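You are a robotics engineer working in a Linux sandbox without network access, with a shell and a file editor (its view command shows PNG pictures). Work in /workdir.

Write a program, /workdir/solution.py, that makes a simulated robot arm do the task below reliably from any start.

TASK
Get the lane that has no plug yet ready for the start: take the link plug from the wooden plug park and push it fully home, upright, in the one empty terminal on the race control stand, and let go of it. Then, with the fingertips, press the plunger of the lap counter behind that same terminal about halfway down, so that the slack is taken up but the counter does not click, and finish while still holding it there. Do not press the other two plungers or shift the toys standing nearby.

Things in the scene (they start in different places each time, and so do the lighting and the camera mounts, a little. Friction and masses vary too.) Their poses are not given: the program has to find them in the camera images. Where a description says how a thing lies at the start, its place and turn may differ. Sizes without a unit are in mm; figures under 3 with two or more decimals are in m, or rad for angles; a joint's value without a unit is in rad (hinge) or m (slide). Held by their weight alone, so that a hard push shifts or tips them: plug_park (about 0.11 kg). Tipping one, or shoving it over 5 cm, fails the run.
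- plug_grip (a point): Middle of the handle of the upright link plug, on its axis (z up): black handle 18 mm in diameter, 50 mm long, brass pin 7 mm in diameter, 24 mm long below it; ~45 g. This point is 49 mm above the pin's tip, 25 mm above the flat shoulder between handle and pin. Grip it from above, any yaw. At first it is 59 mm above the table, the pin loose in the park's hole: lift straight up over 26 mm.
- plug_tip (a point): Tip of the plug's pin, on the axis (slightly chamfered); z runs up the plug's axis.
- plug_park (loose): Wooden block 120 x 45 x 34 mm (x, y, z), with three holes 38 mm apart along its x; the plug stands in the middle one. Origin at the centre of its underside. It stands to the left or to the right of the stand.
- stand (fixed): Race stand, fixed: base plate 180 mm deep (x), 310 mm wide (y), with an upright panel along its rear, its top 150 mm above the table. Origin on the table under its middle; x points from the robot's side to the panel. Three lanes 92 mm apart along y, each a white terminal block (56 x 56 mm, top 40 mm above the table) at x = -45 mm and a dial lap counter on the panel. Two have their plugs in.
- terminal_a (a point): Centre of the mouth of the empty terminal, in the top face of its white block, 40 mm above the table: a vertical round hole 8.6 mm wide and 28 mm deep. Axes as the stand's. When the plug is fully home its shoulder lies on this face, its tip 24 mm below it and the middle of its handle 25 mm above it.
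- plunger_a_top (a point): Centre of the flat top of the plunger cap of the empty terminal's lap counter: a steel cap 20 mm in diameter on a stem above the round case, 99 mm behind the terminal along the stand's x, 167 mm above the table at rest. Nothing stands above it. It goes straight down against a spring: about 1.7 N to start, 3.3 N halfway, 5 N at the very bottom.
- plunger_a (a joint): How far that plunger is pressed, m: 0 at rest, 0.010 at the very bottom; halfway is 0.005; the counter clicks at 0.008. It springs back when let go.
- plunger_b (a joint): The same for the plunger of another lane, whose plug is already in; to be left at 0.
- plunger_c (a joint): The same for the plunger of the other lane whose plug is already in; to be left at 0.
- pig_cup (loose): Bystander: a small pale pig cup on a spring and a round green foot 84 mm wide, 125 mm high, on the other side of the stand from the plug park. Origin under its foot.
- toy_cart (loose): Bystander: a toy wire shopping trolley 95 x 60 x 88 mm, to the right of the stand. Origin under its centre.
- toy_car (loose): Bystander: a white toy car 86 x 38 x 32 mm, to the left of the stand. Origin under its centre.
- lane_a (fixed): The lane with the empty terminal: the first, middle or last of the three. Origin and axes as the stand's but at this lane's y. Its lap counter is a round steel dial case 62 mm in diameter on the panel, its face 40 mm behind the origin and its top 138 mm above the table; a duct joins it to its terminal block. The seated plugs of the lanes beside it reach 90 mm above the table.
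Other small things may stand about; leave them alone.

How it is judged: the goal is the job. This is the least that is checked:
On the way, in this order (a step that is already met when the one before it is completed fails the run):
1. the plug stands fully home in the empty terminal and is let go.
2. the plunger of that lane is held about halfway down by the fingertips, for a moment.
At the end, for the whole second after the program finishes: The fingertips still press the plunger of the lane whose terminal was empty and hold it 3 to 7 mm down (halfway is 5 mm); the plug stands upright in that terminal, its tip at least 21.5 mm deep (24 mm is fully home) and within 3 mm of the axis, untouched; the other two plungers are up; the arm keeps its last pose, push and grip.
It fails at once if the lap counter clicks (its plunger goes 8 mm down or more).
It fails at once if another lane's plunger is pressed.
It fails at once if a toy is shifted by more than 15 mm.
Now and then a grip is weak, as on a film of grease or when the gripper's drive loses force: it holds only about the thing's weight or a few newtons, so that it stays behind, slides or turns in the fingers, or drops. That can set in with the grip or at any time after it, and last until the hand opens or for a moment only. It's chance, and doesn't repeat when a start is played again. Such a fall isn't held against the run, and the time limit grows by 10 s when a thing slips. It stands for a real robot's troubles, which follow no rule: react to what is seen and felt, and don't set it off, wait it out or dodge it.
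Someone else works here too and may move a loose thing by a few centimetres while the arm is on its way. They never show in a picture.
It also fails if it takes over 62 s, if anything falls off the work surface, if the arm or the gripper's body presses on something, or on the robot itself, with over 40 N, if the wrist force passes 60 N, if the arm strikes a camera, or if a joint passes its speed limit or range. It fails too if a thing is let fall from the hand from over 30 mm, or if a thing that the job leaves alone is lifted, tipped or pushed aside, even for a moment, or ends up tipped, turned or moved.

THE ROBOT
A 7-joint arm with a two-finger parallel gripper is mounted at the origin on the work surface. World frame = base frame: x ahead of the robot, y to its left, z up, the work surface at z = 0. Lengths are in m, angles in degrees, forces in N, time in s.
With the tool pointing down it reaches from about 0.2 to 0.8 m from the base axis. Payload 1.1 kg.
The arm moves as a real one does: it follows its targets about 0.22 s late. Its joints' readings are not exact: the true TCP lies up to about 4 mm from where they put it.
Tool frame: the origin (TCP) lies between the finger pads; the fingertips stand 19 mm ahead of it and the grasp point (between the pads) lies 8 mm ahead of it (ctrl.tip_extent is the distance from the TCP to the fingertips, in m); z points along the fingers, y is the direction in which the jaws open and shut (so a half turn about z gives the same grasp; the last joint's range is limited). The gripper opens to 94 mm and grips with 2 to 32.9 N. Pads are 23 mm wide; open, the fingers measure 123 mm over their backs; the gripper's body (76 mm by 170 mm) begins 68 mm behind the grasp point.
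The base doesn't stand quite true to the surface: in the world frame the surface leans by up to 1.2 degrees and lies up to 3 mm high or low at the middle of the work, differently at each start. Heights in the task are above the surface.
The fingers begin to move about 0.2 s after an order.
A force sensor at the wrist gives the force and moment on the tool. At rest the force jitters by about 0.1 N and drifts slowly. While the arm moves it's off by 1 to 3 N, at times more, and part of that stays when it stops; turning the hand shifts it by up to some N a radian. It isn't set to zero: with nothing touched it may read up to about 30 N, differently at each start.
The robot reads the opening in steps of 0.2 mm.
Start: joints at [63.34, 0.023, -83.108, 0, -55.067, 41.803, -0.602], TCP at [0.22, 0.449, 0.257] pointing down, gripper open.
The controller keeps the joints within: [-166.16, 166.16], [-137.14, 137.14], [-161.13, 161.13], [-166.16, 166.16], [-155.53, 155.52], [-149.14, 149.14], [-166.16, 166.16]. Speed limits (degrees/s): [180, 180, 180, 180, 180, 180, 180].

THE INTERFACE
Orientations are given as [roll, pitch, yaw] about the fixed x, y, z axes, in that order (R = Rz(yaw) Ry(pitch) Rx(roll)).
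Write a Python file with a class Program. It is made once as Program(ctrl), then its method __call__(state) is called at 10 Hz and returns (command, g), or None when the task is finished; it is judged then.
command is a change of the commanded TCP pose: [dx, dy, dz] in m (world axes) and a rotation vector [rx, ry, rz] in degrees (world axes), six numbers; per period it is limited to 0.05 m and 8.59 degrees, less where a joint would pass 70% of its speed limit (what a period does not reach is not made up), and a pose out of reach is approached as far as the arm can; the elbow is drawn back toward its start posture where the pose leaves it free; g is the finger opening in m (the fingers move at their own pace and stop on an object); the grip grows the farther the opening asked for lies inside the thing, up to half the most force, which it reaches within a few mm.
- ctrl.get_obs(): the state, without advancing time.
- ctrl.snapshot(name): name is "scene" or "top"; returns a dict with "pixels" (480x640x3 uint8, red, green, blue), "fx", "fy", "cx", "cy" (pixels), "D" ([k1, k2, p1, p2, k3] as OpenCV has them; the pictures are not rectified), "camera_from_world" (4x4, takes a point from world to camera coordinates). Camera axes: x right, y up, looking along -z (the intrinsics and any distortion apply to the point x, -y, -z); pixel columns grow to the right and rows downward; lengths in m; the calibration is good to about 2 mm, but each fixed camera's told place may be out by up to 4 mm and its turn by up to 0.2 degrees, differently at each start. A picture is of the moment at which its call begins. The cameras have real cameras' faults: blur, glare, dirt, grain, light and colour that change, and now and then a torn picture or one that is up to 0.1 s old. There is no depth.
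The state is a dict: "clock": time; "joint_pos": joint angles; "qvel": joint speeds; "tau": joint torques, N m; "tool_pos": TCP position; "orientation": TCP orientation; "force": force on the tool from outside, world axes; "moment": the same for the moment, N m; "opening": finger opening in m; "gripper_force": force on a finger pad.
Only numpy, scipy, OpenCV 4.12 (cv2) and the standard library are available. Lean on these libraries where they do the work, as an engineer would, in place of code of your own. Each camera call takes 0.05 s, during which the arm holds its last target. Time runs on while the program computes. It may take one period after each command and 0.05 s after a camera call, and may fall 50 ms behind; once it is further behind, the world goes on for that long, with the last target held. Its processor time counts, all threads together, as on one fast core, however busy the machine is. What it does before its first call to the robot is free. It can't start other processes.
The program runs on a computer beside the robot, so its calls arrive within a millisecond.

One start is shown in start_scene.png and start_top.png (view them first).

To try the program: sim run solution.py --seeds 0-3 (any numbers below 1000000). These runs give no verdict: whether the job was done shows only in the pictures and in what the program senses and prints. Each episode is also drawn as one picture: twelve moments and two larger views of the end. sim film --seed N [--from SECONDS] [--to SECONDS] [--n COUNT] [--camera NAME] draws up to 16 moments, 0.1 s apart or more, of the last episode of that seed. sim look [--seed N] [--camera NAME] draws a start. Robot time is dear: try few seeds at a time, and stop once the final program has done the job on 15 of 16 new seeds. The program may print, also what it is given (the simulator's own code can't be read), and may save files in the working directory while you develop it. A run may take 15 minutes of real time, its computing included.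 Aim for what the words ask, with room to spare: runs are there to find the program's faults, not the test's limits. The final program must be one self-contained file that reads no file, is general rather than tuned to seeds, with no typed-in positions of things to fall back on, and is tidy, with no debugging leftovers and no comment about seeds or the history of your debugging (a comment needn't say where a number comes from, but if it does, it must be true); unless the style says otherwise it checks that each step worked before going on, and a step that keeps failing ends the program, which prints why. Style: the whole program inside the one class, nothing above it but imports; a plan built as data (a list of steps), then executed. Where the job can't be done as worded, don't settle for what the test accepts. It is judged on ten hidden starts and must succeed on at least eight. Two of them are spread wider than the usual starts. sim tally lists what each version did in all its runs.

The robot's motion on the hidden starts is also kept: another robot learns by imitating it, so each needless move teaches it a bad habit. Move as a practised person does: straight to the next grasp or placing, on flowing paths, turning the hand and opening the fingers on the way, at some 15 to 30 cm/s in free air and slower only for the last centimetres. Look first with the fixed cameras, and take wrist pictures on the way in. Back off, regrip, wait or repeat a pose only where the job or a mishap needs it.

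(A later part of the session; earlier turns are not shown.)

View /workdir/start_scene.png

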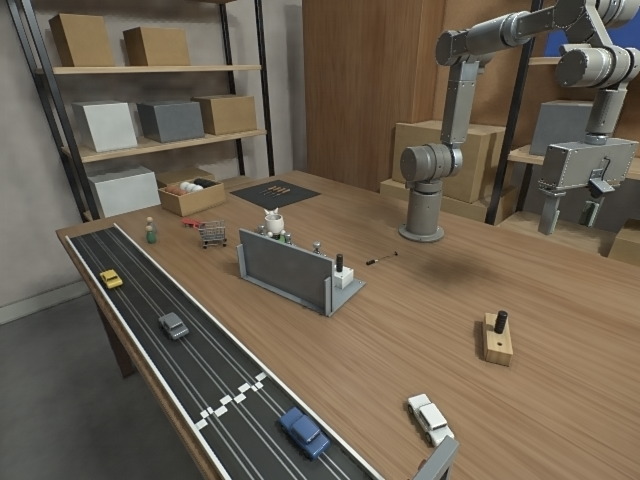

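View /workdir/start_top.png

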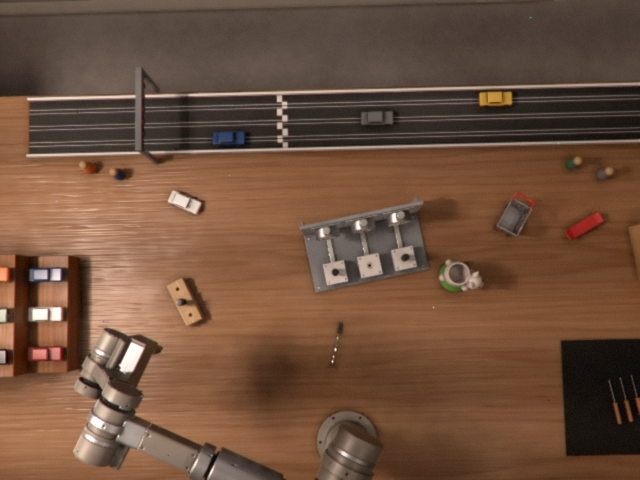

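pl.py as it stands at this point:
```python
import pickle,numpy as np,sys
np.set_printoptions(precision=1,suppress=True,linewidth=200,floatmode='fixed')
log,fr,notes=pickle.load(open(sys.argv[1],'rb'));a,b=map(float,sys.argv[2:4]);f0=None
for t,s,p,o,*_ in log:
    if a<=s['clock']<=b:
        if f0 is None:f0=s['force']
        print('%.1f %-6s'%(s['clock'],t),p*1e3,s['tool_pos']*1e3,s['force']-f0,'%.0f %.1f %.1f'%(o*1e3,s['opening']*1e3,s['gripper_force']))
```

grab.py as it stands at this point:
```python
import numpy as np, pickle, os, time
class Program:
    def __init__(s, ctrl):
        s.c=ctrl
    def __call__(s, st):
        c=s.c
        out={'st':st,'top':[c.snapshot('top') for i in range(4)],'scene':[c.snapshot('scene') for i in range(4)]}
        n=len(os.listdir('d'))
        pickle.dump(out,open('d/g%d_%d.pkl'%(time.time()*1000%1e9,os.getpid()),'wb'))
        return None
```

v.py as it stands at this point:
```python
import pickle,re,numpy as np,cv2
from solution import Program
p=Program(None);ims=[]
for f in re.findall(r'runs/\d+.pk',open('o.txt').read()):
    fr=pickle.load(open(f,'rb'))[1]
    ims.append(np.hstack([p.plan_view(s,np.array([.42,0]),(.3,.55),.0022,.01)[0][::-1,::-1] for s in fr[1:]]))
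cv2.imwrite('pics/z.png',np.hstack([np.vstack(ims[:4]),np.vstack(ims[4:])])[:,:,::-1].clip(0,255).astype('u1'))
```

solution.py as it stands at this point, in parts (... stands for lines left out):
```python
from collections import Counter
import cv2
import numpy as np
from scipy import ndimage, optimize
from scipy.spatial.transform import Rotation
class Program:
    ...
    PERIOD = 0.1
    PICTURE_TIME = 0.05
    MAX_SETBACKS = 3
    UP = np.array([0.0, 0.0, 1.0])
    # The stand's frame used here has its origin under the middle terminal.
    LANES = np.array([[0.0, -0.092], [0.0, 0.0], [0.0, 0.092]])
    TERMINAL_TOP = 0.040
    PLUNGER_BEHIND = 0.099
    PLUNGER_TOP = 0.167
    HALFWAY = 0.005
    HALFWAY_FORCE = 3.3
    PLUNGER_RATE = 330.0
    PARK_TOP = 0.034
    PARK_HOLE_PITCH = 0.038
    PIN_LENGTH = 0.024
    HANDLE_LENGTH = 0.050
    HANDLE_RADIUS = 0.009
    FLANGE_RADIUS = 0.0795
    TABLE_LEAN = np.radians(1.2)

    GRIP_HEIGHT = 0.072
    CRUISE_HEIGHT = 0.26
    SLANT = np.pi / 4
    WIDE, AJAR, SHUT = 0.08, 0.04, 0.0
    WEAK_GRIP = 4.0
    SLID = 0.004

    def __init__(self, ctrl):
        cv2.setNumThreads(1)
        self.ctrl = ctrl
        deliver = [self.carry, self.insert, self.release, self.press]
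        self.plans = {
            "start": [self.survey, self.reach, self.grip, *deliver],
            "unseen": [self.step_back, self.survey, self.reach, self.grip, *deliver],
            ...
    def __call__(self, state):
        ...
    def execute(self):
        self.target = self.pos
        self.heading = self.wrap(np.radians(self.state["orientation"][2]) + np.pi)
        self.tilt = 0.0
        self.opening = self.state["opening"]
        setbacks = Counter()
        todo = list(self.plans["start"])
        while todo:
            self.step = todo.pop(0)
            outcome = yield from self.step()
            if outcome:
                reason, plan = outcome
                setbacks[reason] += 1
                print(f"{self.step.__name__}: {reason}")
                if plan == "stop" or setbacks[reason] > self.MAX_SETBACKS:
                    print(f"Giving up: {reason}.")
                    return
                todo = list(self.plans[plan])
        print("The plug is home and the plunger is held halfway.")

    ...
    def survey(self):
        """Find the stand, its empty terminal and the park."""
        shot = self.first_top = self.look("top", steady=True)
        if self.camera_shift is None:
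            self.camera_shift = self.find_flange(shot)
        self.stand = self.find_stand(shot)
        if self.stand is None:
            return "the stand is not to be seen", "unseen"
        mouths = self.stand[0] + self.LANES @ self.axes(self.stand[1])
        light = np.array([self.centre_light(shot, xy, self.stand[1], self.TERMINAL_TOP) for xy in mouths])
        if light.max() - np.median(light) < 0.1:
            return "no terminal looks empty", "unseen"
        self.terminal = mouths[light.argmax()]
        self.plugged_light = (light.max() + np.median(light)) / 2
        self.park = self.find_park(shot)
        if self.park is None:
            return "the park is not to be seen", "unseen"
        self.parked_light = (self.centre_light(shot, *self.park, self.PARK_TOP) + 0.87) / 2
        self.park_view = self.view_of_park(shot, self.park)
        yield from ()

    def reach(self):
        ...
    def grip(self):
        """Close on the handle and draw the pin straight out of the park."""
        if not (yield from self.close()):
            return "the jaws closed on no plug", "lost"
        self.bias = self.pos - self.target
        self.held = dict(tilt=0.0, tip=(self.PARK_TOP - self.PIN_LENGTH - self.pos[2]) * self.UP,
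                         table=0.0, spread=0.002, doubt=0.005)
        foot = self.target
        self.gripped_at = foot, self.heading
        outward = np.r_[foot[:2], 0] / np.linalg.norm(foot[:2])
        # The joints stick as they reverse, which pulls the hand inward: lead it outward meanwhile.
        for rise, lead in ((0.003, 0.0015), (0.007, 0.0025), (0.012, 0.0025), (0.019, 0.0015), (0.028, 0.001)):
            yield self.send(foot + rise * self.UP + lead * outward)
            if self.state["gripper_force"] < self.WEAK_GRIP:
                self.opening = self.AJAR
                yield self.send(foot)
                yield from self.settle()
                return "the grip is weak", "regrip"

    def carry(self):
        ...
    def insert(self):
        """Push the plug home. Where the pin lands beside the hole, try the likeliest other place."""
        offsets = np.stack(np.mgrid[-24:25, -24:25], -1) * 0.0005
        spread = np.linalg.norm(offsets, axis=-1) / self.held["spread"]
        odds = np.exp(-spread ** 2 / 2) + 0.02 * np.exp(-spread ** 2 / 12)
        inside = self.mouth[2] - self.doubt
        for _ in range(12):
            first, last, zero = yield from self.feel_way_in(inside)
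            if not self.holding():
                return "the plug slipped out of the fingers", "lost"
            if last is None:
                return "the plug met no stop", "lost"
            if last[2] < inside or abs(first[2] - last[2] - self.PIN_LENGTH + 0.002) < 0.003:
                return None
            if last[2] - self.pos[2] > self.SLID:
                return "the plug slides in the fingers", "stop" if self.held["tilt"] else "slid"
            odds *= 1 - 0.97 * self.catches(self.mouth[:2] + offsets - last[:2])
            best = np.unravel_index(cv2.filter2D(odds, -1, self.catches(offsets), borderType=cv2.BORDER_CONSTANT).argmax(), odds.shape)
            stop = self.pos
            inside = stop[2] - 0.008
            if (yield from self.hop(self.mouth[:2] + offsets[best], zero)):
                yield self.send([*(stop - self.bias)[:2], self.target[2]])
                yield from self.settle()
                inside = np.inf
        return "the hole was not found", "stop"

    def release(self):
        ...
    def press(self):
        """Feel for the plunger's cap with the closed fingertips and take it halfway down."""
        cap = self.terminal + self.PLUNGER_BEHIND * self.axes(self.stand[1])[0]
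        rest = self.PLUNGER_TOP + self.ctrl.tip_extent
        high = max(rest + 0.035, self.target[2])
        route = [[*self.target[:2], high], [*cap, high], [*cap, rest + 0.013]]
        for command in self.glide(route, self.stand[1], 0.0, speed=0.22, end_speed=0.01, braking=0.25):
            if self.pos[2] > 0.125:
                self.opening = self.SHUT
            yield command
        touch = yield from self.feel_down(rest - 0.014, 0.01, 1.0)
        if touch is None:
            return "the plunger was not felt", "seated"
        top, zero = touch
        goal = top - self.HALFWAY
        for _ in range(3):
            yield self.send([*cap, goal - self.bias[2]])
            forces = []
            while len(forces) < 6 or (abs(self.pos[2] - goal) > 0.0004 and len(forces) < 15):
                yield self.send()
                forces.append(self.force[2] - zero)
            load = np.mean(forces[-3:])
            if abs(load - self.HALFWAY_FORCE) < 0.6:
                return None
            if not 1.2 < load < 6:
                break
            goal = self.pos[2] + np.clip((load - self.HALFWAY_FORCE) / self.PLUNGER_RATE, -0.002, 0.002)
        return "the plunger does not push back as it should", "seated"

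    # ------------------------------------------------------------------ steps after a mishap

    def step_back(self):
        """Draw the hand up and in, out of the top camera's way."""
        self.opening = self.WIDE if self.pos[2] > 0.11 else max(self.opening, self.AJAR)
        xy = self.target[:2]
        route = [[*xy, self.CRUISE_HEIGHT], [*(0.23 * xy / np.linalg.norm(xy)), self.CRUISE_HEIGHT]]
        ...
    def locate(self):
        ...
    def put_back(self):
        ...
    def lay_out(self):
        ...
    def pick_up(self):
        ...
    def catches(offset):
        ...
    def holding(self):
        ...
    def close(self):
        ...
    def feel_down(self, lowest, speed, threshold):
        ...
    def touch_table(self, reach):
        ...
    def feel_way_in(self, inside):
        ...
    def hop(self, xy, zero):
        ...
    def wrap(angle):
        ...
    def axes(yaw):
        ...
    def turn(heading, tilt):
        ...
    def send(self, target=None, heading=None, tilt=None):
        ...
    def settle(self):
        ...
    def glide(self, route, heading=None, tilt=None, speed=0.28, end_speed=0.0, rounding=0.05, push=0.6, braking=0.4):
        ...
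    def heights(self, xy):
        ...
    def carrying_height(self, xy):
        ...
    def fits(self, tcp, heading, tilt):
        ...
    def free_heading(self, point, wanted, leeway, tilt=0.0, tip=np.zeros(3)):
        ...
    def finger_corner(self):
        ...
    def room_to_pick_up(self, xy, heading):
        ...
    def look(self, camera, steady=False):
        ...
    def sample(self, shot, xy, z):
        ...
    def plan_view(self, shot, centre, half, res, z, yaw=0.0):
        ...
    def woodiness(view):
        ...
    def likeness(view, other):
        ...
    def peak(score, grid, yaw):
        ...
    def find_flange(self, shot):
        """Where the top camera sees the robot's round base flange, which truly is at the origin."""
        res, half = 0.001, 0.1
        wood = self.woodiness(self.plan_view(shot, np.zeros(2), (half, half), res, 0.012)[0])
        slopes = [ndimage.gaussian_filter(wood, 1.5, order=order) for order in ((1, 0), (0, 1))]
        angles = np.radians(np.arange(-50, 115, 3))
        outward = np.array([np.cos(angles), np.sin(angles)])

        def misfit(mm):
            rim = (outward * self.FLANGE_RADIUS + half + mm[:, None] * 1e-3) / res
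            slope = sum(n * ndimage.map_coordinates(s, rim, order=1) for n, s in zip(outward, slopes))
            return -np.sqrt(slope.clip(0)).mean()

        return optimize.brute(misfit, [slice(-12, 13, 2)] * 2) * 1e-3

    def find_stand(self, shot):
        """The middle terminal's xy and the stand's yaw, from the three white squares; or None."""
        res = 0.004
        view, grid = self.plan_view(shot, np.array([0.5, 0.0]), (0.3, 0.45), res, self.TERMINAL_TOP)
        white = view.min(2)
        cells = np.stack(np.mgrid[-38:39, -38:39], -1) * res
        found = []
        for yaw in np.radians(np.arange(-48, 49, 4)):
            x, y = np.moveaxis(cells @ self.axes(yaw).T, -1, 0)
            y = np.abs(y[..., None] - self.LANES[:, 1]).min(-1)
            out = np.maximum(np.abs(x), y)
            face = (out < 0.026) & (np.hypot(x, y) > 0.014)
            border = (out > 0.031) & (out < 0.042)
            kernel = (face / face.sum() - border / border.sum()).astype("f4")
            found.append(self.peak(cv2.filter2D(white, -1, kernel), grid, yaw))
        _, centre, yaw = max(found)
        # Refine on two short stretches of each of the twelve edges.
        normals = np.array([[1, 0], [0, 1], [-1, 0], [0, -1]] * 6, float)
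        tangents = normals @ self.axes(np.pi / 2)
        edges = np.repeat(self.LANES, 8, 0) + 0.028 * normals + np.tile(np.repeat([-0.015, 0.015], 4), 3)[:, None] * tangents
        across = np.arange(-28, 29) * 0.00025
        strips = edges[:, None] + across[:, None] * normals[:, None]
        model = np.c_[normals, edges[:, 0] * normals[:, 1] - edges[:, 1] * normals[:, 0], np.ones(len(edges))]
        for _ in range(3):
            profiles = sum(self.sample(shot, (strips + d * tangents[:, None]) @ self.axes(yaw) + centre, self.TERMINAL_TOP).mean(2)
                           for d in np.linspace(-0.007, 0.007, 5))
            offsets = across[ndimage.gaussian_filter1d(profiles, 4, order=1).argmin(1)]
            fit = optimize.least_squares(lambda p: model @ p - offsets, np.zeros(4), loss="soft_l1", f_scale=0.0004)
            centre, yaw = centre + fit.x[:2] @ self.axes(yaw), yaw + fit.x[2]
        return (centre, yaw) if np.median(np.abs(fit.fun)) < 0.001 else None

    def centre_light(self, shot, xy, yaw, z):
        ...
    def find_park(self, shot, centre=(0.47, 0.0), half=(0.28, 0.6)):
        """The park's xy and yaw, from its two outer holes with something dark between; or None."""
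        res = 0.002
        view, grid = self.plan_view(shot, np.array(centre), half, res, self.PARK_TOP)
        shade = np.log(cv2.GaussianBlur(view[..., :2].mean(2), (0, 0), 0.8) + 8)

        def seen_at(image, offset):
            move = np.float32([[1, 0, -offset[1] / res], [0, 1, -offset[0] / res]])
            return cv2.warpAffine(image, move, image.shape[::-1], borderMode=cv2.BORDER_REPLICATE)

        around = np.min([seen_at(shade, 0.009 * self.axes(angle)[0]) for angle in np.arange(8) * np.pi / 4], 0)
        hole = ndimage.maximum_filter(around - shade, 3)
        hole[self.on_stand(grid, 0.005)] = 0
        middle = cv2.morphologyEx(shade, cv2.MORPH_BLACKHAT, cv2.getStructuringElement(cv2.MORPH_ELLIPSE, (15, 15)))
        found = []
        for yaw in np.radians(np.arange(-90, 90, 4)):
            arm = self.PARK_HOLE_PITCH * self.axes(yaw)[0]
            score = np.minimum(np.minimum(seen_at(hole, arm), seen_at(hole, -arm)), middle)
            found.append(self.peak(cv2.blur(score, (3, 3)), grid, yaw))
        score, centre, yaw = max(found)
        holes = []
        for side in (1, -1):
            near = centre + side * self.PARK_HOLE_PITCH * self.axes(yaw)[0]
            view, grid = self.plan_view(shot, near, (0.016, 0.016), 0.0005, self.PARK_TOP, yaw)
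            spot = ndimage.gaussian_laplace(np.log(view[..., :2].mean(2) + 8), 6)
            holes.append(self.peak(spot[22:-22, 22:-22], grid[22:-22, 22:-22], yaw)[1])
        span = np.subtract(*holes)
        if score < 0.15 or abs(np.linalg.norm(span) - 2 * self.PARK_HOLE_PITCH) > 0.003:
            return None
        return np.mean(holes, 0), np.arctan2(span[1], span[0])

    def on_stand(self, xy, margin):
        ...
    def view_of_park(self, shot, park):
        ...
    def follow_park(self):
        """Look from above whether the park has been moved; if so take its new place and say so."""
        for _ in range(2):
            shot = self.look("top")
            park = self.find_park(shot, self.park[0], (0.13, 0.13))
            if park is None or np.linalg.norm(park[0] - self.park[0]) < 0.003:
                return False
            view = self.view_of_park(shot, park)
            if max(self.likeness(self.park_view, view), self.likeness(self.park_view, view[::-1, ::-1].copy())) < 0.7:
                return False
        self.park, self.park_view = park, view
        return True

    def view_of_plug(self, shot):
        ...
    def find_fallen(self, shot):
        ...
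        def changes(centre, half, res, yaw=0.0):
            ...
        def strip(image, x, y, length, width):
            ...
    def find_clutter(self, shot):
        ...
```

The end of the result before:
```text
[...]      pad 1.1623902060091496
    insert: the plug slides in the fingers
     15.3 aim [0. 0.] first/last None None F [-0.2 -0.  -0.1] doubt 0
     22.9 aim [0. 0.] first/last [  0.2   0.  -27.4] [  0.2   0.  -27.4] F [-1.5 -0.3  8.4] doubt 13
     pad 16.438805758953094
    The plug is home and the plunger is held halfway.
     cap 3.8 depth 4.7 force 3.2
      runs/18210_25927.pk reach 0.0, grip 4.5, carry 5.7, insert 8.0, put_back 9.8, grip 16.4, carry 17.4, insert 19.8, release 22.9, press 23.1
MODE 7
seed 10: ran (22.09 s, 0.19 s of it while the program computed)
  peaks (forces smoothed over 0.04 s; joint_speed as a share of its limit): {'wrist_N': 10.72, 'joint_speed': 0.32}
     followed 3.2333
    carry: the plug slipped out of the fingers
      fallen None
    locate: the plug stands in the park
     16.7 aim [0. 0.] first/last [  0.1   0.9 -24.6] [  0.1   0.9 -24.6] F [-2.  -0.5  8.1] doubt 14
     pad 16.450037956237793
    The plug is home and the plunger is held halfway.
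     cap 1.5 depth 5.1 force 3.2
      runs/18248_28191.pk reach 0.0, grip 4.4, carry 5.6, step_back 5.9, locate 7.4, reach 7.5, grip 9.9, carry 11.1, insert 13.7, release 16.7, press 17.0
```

```bash
cd /workdir; python3 pl.py runs/18248_28191.pk 2.6 4.6; python3 pl.py runs/18248_28191.pk 9.8 10;echo; python3 pl.py runs/18159_23084.pk 11.6 14.9
```

```text
2.7 reach  [ 307.1 -210.4  256.7] [ 292.0 -100.2  256.1] [0.0 0.0 0.0] 80 80.0 0.0
2.9 reach  [ 310.8 -238.0  255.0] [ 297.3 -139.4  256.4] [-0.3  0.1  1.8] 80 80.0 0.0
3.0 reach  [ 316.1 -277.5  242.6] [ 301.2 -167.3  256.9] [-0.1  0.8  1.6] 80 80.0 0.0
3.1 reach  [ 318.9 -299.1  225.2] [ 307.1 -209.9  255.8] [-0.3 -1.8  0.9] 80 80.0 0.0
3.2 reach  [ 321.4 -320.0  194.3] [ 310.8 -236.7  252.0] [ 0.7 -1.2  0.8] 80 80.0 0.0
3.5 reach  [ 321.8 -323.5  171.1] [ 315.4 -286.1  229.0] [ 0.0 -0.3  1.3] 80 80.0 0.0
3.6 reach  [ 322.0 -325.1  150.1] [ 319.0 -300.2  218.8] [ 0.3 -0.3  1.1] 80 80.0 0.0
3.7 reach  [ 322.1 -325.8  131.5] [ 322.8 -313.6  202.7] [ 0.5 -1.2  3.3] 80 80.0 0.0
3.8 reach  [ 322.1 -326.0  115.5] [ 323.3 -320.4  180.0] [ 0.5 -1.2  2.2] 80 80.0 0.0
3.9 reach  [ 322.1 -326.0   96.0] [ 322.8 -323.2  157.1] [ 0.1 -0.7  1.8] 80 80.0 0.0
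4.0 reach  [ 322.1 -326.0   86.2] [ 322.3 -324.6  129.8] [0.4 0.1 0.8] 80 80.0 0.0
4.1 reach  [ 322.1 -326.0   79.0] [ 322.8 -325.7  115.6] [0.9 0.7 0.7] 80 80.0 0.0
4.2 reach  [ 322.1 -326.0   74.2] [ 322.6 -325.6  101.6] [0.1 0.2 1.1] 80 80.0 0.0
4.3 reach  [ 322.1 -326.0   72.0] [ 322.4 -325.5   90.5] [-0.3 -0.0  1.3] 80 80.0 0.0
4.4 grip   [ 322.1 -326.0   72.0] [ 322.3 -325.5   82.7] [ 0.4 -1.0  1.2] 0 80.0 0.0
4.5 grip   [ 322.1 -326.0   72.0] [ 322.4 -325.5   77.6] [-0.2 -0.7  1.3] 0 80.0 0.0
9.9 grip   [ 321.7 -325.5   72.0] [ 321.9 -325.1   80.2] [0.0 0.0 0.0] 0 80.0 0.0
10.0 grip   [ 321.7 -325.5   72.0] [ 321.9 -325.1   76.2] [-0.4 -0.1 -0.1] 0 80.0 0.0

11.7 insert [496.3 166.3  76.0] [497.8 167.2  77.5] [0.0 0.0 0.0] 0 17.5 16.4
11.8 insert [496.3 166.3  84.4] [497.8 167.2  77.5] [-0.1 -0.0  0.1] 0 17.5 16.4
11.9 insert [496.3 166.3  86.4] [497.8 167.1  77.5] [-0.2 -0.2 -0.0] 0 17.5 16.4
12.0 insert [497.3 163.0  86.4] [497.8 167.1  77.5] [ 2.3  0.7 -1.8] 0 17.5 16.4
12.1 insert [497.7 163.1  86.4] [497.0 166.9  77.6] [ 3.4  0.7 -8.3] 0 17.5 16.4
12.2 insert [498.3 163.3  86.4] [495.8 166.5  77.8] [  4.6   2.2 -14.7] 0 17.5 16.5
12.3 insert [498.3 163.3  86.4] [495.6 166.5  79.8] [  5.2   2.6 -15.0] 0 17.5 16.5
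12.4 insert [498.2 163.3  86.4] [495.9 166.5  82.8] [  4.1   1.9 -14.2] 0 17.5 16.5
12.5 insert [498.1 163.3  86.4] [496.1 166.6  84.8] [  3.4   2.0 -13.6] 0 17.5 16.5
12.6 insert [497.3 164.3  82.4] [496.7 165.9  85.8] [  2.5   4.3 -15.3] 0 17.5 16.5
12.7 insert [497.4 167.0  82.4] [496.9 165.5  85.9] [  1.7   7.2 -16.4] 0 17.5 16.6
12.8 insert [497.4 167.0  82.4] [496.9 165.5  85.9] [  1.6   7.2 -16.3] 0 17.5 16.6
12.9 insert [497.4 167.0  82.4] [496.9 165.5  85.9] [  1.9   7.1 -16.4] 0 17.5 16.6
13.0 insert [497.4 167.0  82.4] [496.9 165.5  85.9] [  1.8   7.3 -16.4] 0 17.5 16.6
13.1 insert [497.4 167.0  82.4] [496.9 165.5  85.9] [  1.9   7.3 -16.4] 0 17.5 16.6
13.2 insert [497.4 167.0  82.4] [496.9 165.5  85.9] [  1.8   7.3 -16.4] 0 17.5 16.6
13.3 insert [497.4 167.0  82.4] [496.9 165.5  85.9] [  1.8   7.4 -16.5] 0 17.5 16.6
13.4 insert [497.4 167.0  82.4] [496.9 165.5  85.9] [  1.6   7.5 -16.3] 0 17.5 16.6
13.5 insert [497.4 167.0  82.4] [496.9 165.5  85.9] [  1.7   7.3 -16.5] 0 17.5 16.6
13.6 insert [497.4 167.0  82.4] [496.9 165.5  85.9] [  1.7   7.4 -16.5] 0 17.5 16.6
13.7 insert [497.4 167.0  82.4] [496.9 165.5  85.9] [  1.8   7.3 -16.4] 0 17.5 16.6
13.8 insert [497.4 167.0  80.9] [496.9 165.5  85.9] [  1.8   7.4 -16.4] 0 17.5 16.6
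13.9 insert [497.4 167.0  79.4] [496.9 165.5  85.9] [  1.7   7.4 -16.4] 0 17.5 16.6
14.0 insert [497.4 167.0  77.9] [497.0 165.6  85.9] [  1.3   7.0 -16.1] 0 17.5 16.6
14.1 insert [497.1 166.9  76.4] [497.2 165.6  85.9] [  0.6   6.8 -15.7] 0 17.5 16.6
14.2 insert [496.7 166.6  74.9] [497.4 165.7  85.9] [  0.1   6.3 -15.2] 0 17.5 16.6
14.3 insert [496.3 166.4  73.4] [497.7 165.7  85.9] [ -0.5   5.9 -14.5] 0 17.5 16.6
14.4 insert [495.8 166.0  71.9] [497.9 165.8  85.9] [ -1.1   5.5 -13.1] 0 17.5 16.5
14.5 release [495.8 166.0  84.3] [498.3 165.9  85.4] [-1.4  5.8 -9.6] 45 17.5 16.5
14.6 release [495.8 166.0  84.3] [498.2 165.9  84.5] [-1.3  6.3 -9.9] 45 17.5 16.5
14.7 release [495.8 166.0  84.3] [498.1 165.9  84.4] [ -1.0   6.0 -10.6] 45 17.5 16.5
14.8 press  [495.8 166.0  90.3] [497.7 165.6  84.4] [  2.1   1.5 -13.1] 45 30.1 0.0
14.9 press  [495.8 166.0 102.3] [497.2 165.3  84.4] [  2.2   0.8 -13.2] 45 42.8 0.0
```

```bash
cd /workdir; python3 - <<'E'
s=open('solution.py').read()
def rep(a,b):
    global s
    assert s.count(a)==1,a
    s=s.replace(a,b)
rep("np.linalg.norm(park[0] - self.park[0]) < 0.003","np.linalg.norm(park[0] - self.park[0]) < 0.008")
rep('''                yield self.send([*(stop - self.bias)[:2], self.target[2]])
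                yield from self.settle()
                inside = np.inf
''','''                yield self.send(stop - self.bias - 0.002 * self.UP)
                yield from self.settle()
                return None
''')
open('solution.py','w').write(s)
E
for i in $(seq 100 135); do sim run grab.py --seeds $i >/dev/null; mv d/g*.pkl d/s$i.pk; done
cat > tv2.py <<'E'
import pickle,numpy as np,cv2
src=open('solution.py').read().replace("        holes = []\n","        holes = [];self.dbg=(score,max([0]+[f[0] for f in found if np.hypot(*np.subtract(f[1],centre))>.03]))\n").replace("        return (centre, yaw) if np.median","        self.res=np.median(np.abs(fit.fun))\n        return (centre, yaw) if np.median").replace("        if score < 0.15 or","        self.span=np.linalg.norm(span)\n        if score < 0.15 or")
exec(src)
np.set_printoptions(precision=1,suppress=True,linewidth=200);ims=[];R=[]
for i in [*range(24),*range(100,136)]:
    d=pickle.load(open(f'd/s{i}.pk','rb'))
    class C:
        k=0;tip_extent=.019
        def snapshot(s,n): s.k+=1;return d[n][s.k%4]
    p=Program(C());g=p.survey()
    try: next(g)
    except StopIteration as e: r=e.value
    if r: print(i,r,p.dbg,p.span,p.res);continue
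    h=p.free_heading([*p.park[0],.062],p.stand[1],np.pi/2)
    R.append([*p.dbg,p.span*1e3,p.res*1e3,*np.abs(p.camera_shift)*1e3,np.degrees(abs(h-p.stand[1]))])
    if i>=100: ims.append(np.hstack([p.plan_view(p.first_top,c,(.035,.035),.0007,z)[0] for c,z in((p.terminal,.04),(p.park[0],.034))]+[p.plan_view(p.first_top,np.zeros(2),(.1,.1),.002,.012)[0]]));cv2.circle(ims[-1],(252,50),40,(255,0,0))
np.set_printoptions(precision=2);R=np.array(R);print(R.min(0),R.max(0))
ims+=[ims[0]*0]*(36-len(ims))
cv2.imwrite('pics/z.png',np.vstack([np.hstack(ims[k*4:k*4+4]) for k in range(9)])[:,:,::-1].clip(0,255).astype('u1'))
E
python3 tv2.py
```

View /workdir/pics/z.png

```text
[ 0.28  0.04 75.01  0.04  0.    0.02  0.  ] [ 0.73  0.21 77.01  0.4  11.86  9.83  0.  ]
```

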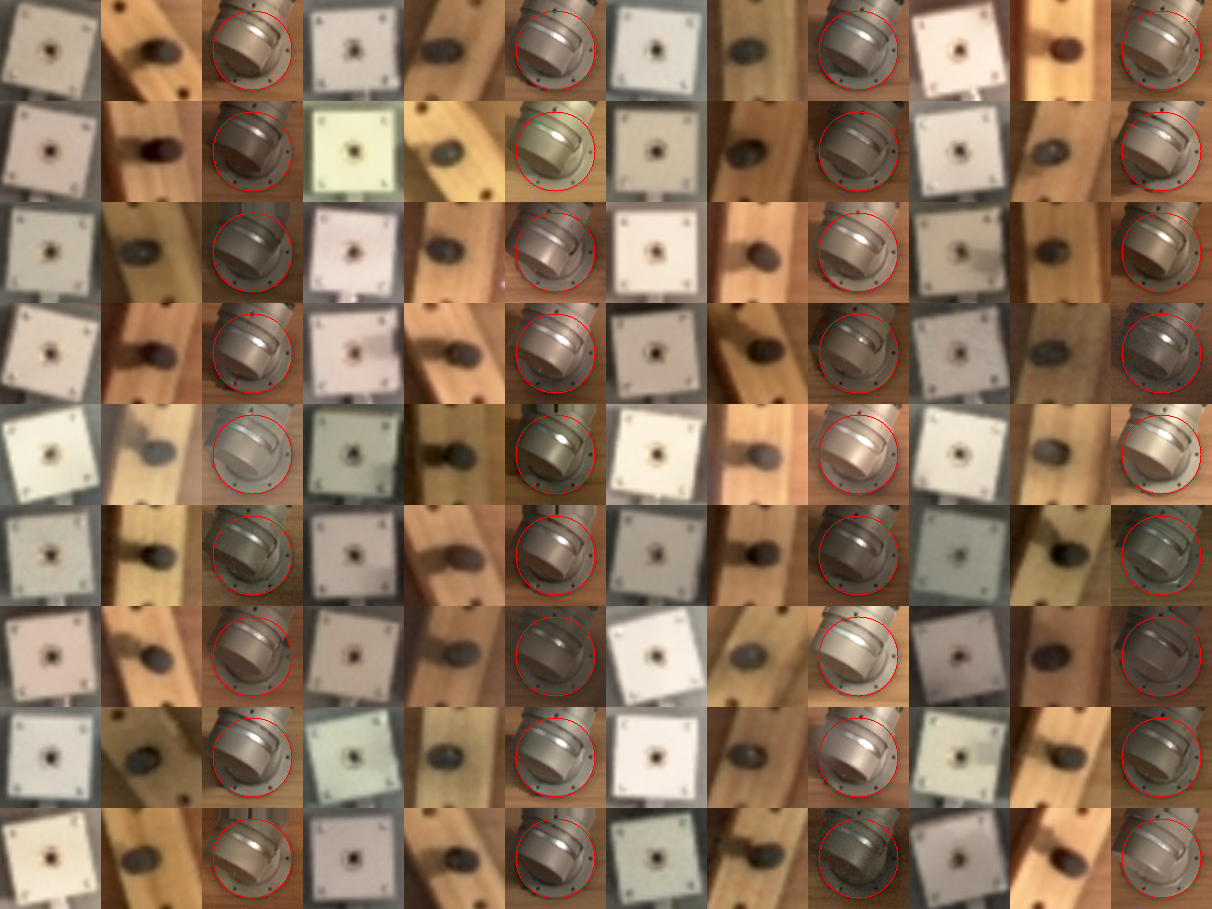

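```bash
cd /workdir; cat >> tv2.py <<'E'
ids=[*range(24),*range(100,136)]
for k in np.argsort(R[:,0]-R[:,1])[:3]: print('park',ids[k],R[k])
out=[]
for k in np.argsort(-R[:,4:6].max(1))[:4]:
    print('shift',ids[k],R[k]);d=pickle.load(open(f'd/s{ids[k]}.pk','rb'));p=Program(C());list(p.survey())
    im=p.plan_view(p.first_top,np.zeros(2),(.1,.1),.0005,.012)[0].clip(0,255).astype('u1');cv2.circle(im,(200,200),159,(255,0,0))
    for a in np.radians([-30,30,90]):cv2.circle(im,(int(200+141*np.sin(a)),int(200+141*np.cos(a))),10,(0,255,0))
    out.append(im)
cv2.imwrite('pics/z.png',np.hstack(out)[:,:,::-1])
E
python3 tv2.py
```

View /workdir/pics/z.png

```text
[ 0.28  0.04 75.01  0.04  0.    0.02  0.  ] [ 0.73  0.21 77.01  0.4  11.86  9.83  0.  ]
park 130 [ 0.28  0.13 77.    0.28  2.09  4.96  0.  ]
park 14 [ 0.39  0.18 75.51  0.2   0.45  2.69  0.  ]
park 132 [ 0.41  0.17 76.04  0.16  5.55  0.18  0.  ]
shift 124 [ 0.65  0.16 75.51  0.14 11.86  2.06  0.  ]
shift 105 [ 0.58  0.06 76.04  0.21  7.    9.83  0.  ]
shift 103 [ 0.49  0.06 75.51  0.26  3.54  9.71  0.  ]
shift 21 [ 0.65  0.14 76.    0.17  0.97  8.61  0.  ]
```

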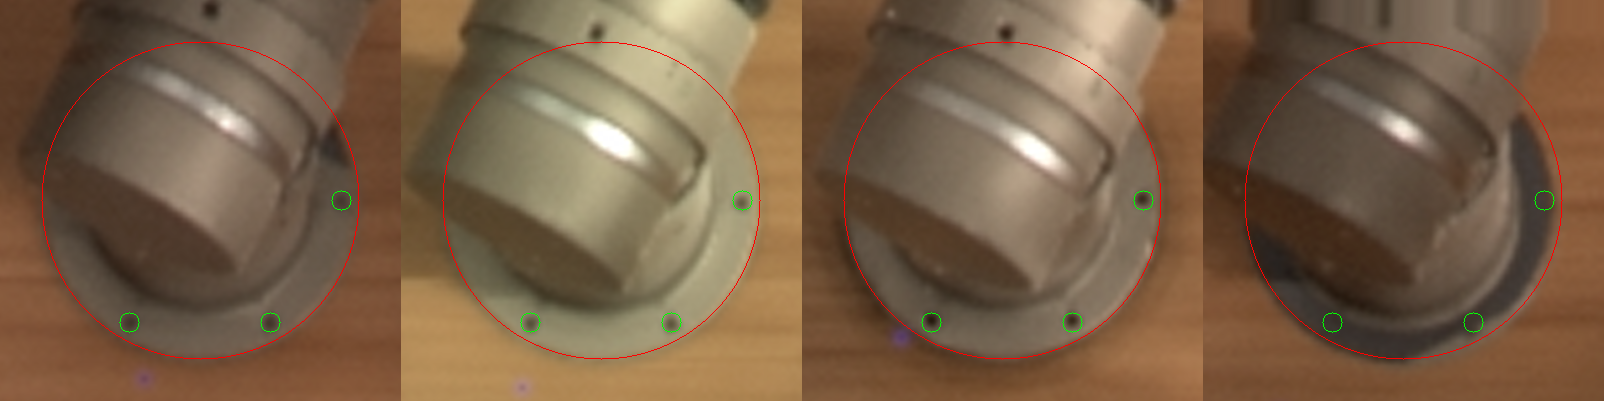

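```bash
cd /workdir; python3 - <<'E'
s=open('solution.py').read()
def rep(a,b):
    global s
    assert s.count(a)==1,a
    s=s.replace(a,b)
rep("slice(-12, 13, 2)","slice(-15, 16, 2)")
i=s.index("        for _ in range(3):\n            yield self.send([*cap");j=s.index("    # ------------------------------------------------------------------ steps after")
s=s[:i]+'''        yield self.send([*cap, goal - self.bias[2]])
        forces = []
        while len(forces) < 6 or (abs(self.pos[2] - goal) > 0.0004 and len(forces) < 15):
            yield self.send()
            forces.append(self.force[2] - zero)
        depth, load = top - self.pos[2], np.mean(forces[-3:])
        if abs(depth - self.HALFWAY) > 0.001 or abs(load - self.HALFWAY_FORCE) > 0.6:
            return "the plunger does not feel halfway down", "seated"
        print(f"Holding the plunger {depth * 1e3:.1f} mm down against {load:.1f} N.")

'''+s[j:]
rep("    PLUNGER_RATE = 330.0\n","")
rep('''        print("The plug is home and the plunger is held halfway.")\n''','')
rep('''        self.parked_light = (self.centre_light(shot, *self.park, self.PARK_TOP) + 0.87) / 2''','''        self.parked_light = (self.centre_light(shot, *self.park, self.PARK_TOP) + self.EMPTY_HOLE_LIGHT) / 2''')
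rep("    SLID = 0.004\n","    SLID = 0.004\n    EMPTY_HOLE_LIGHT = 0.87\n")
rep('''        self.held = dict(tilt=0.0,''','''        # How the plug is held: the hand's tilt with the plug upright, its tip from the TCP, the table's
        # height, and how far off the tip may be sideways (spread) and in height (doubt).
        self.held = dict(tilt=0.0,''')
rep('''            if last[2] < inside or abs(''','''            # Home: stopped lower than the face can lie, or a pin's length below the chamfer's touch.
            if last[2] < inside or abs(''')
rep('''            best = np.unravel_index(cv2.filter2D(odds, -1, self.catches(offsets), borderType=cv2.BORDER_CONSTANT).argmax(), odds.shape)
''','''            chance = cv2.filter2D(odds, -1, self.catches(offsets), borderType=cv2.BORDER_CONSTANT)
            best = np.unravel_index(chance.argmax(), chance.shape)
''')
rep('''            if (yield from self.hop(self.mouth[:2] + offsets[best], zero)):
''','''            in_hole = yield from self.hop(self.mouth[:2] + offsets[best], zero)
            if in_hole:
''')
rep('''        yield from ()
''','''        yield from ()  # no motion is needed
''')
open('solution.py','w').write(s)
E
python3 -m pyflakes solution.py 2>/dev/null; sim run solution.py --seeds 200-215 > fin.txt; grep -v -e drawn -e printed fin.txt
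cat > mont.py <<'E'
import re,cv2,numpy as np
f=re.findall(r'picture: (\S+)',open('fin.txt').read())
ims=[cv2.resize(cv2.imread(x)[675+170:675+370,600+170:600+430],None,fx=1.9,fy=1.9,interpolation=cv2.INTER_CUBIC) for x in f]
cv2.imwrite('pics/z.png',np.vstack([np.hstack(ims[k*4:k*4+4]) for k in range(len(ims)//4)]))
E
python3 mont.py
```

View /workdir/pics/z.png

```text
seed 200: ran (13.17 s, 0.17 s of it while the program computed)
  peaks (forces smoothed over 0.04 s; joint_speed as a share of its limit): {'wrist_N': 7.65, 'joint_speed': 0.25}
    Holding the plunger 4.7 mm down against 3.2 N.
seed 201: ran (15.17 s, 0.17 s of it while the program computed)
  peaks (forces smoothed over 0.04 s; joint_speed as a share of its limit): {'wrist_N': 7.13, 'joint_speed': 0.26}
    Holding the plunger 5.0 mm down against 3.1 N.
seed 202: ran (16.26 s, 0.16 s of it while the program computed)
  peaks (forces smoothed over 0.04 s; joint_speed as a share of its limit): {'wrist_N': 11.84, 'joint_speed': 0.31}
    Holding the plunger 5.1 mm down against 3.3 N.
seed 203: ran (14.55 s, 0.15 s of it while the program computed)
  peaks (forces smoothed over 0.04 s; joint_speed as a share of its limit): {'wrist_N': 12.69, 'joint_speed': 0.26}
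    Holding the plunger 4.9 mm down against 3.5 N.
seed 204: ran (14.1 s, 0.15 s of it while the program computed)
  peaks (forces smoothed over 0.04 s; joint_speed as a share of its limit): {'wrist_N': 10.96, 'joint_speed': 0.26}
    Holding the plunger 5.0 mm down against 3.3 N.
seed 205: ran (13.96 s, 0.16 s of it while the program computed)
  peaks (forces smoothed over 0.04 s; joint_speed as a share of its limit): {'wrist_N': 8.16, 'joint_speed': 0.22}
    Holding the plunger 5.1 mm down against 3.4 N.
seed 206: ran (16.76 s, 0.16 s of it while the program computed)
  peaks (forces smoothed over 0.04 s; joint_speed as a share of its limit): {'wrist_N': 10.85, 'joint_speed': 0.28}
    Holding the plunger 5.2 mm down against 3.1 N.
seed 207: ran (14.04 s, 0.14 s of it while the program computed)
  peaks (forces smoothed over 0.04 s; joint_speed as a share of its limit): {'wrist_N': 12.79, 'joint_speed': 0.19}
    Holding the plunger 5.2 mm down against 3.4 N.
seed 208: ran (14.94 s, 0.14 s of it while the program computed)
  peaks (forces smoothed over 0.04 s; joint_speed as a share of its limit): {'wrist_N': 6.33, 'joint_speed': 0.27}
    Holding the plunger 5.2 mm down against 3.3 N.
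seed 209: ran (14.67 s, 0.17 s of it while the program computed)
  peaks (forces smoothed over 0.04 s; joint_speed as a share of its limit): {'wrist_N': 10.8, 'joint_speed': 0.26}
    Holding the plunger 5.1 mm down against 3.5 N.
seed 210: ran (15.2 s, 0.2 s of it while the program computed)
  peaks (forces smoothed over 0.04 s; joint_speed as a share of its limit): {'wrist_N': 9.08, 'joint_speed': 0.25}
    Holding the plunger 5.1 mm down against 3.0 N.
seed 211: ran (13.77 s, 0.17 s of it while the program computed)
  peaks (forces smoothed over 0.04 s; joint_speed as a share of its limit): {'wrist_N': 7.78, 'joint_speed': 0.21}
    Holding the plunger 5.2 mm down against 3.4 N.
seed 212: ran (15.84 s, 0.14 s of it while the program computed)
  peaks (forces smoothed over 0.04 s; joint_speed as a share of its limit): {'wrist_N': 12.11, 'joint_speed': 0.25}
    Holding the plunger 5.1 mm down against 3.3 N.
seed 213: ran (14.37 s, 0.17 s of it while the program computed)
  peaks (forces smoothed over 0.04 s; joint_speed as a share of its limit): {'wrist_N': 7.46, 'joint_speed': 0.19}
    Holding the plunger 5.1 mm down against 3.5 N.
seed 214: ran (15.17 s, 0.17 s of it while the program computed)
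  peaks (forces smoothed over 0.04 s; joint_speed as a share of its limit): {'wrist_N': 8.7, 'joint_speed': 0.27}
    Holding the plunger 5.0 mm down against 3.2 N.
seed 215: ran (15.67 s, 0.17 s of it while the program computed)
  peaks (forces smoothed over 0.04 s; joint_speed as a share of its limit): {'wrist_N': 12.42, 'joint_speed': 0.26}
    Holding the plunger 5.2 mm down against 3.1 N.
16 run
```

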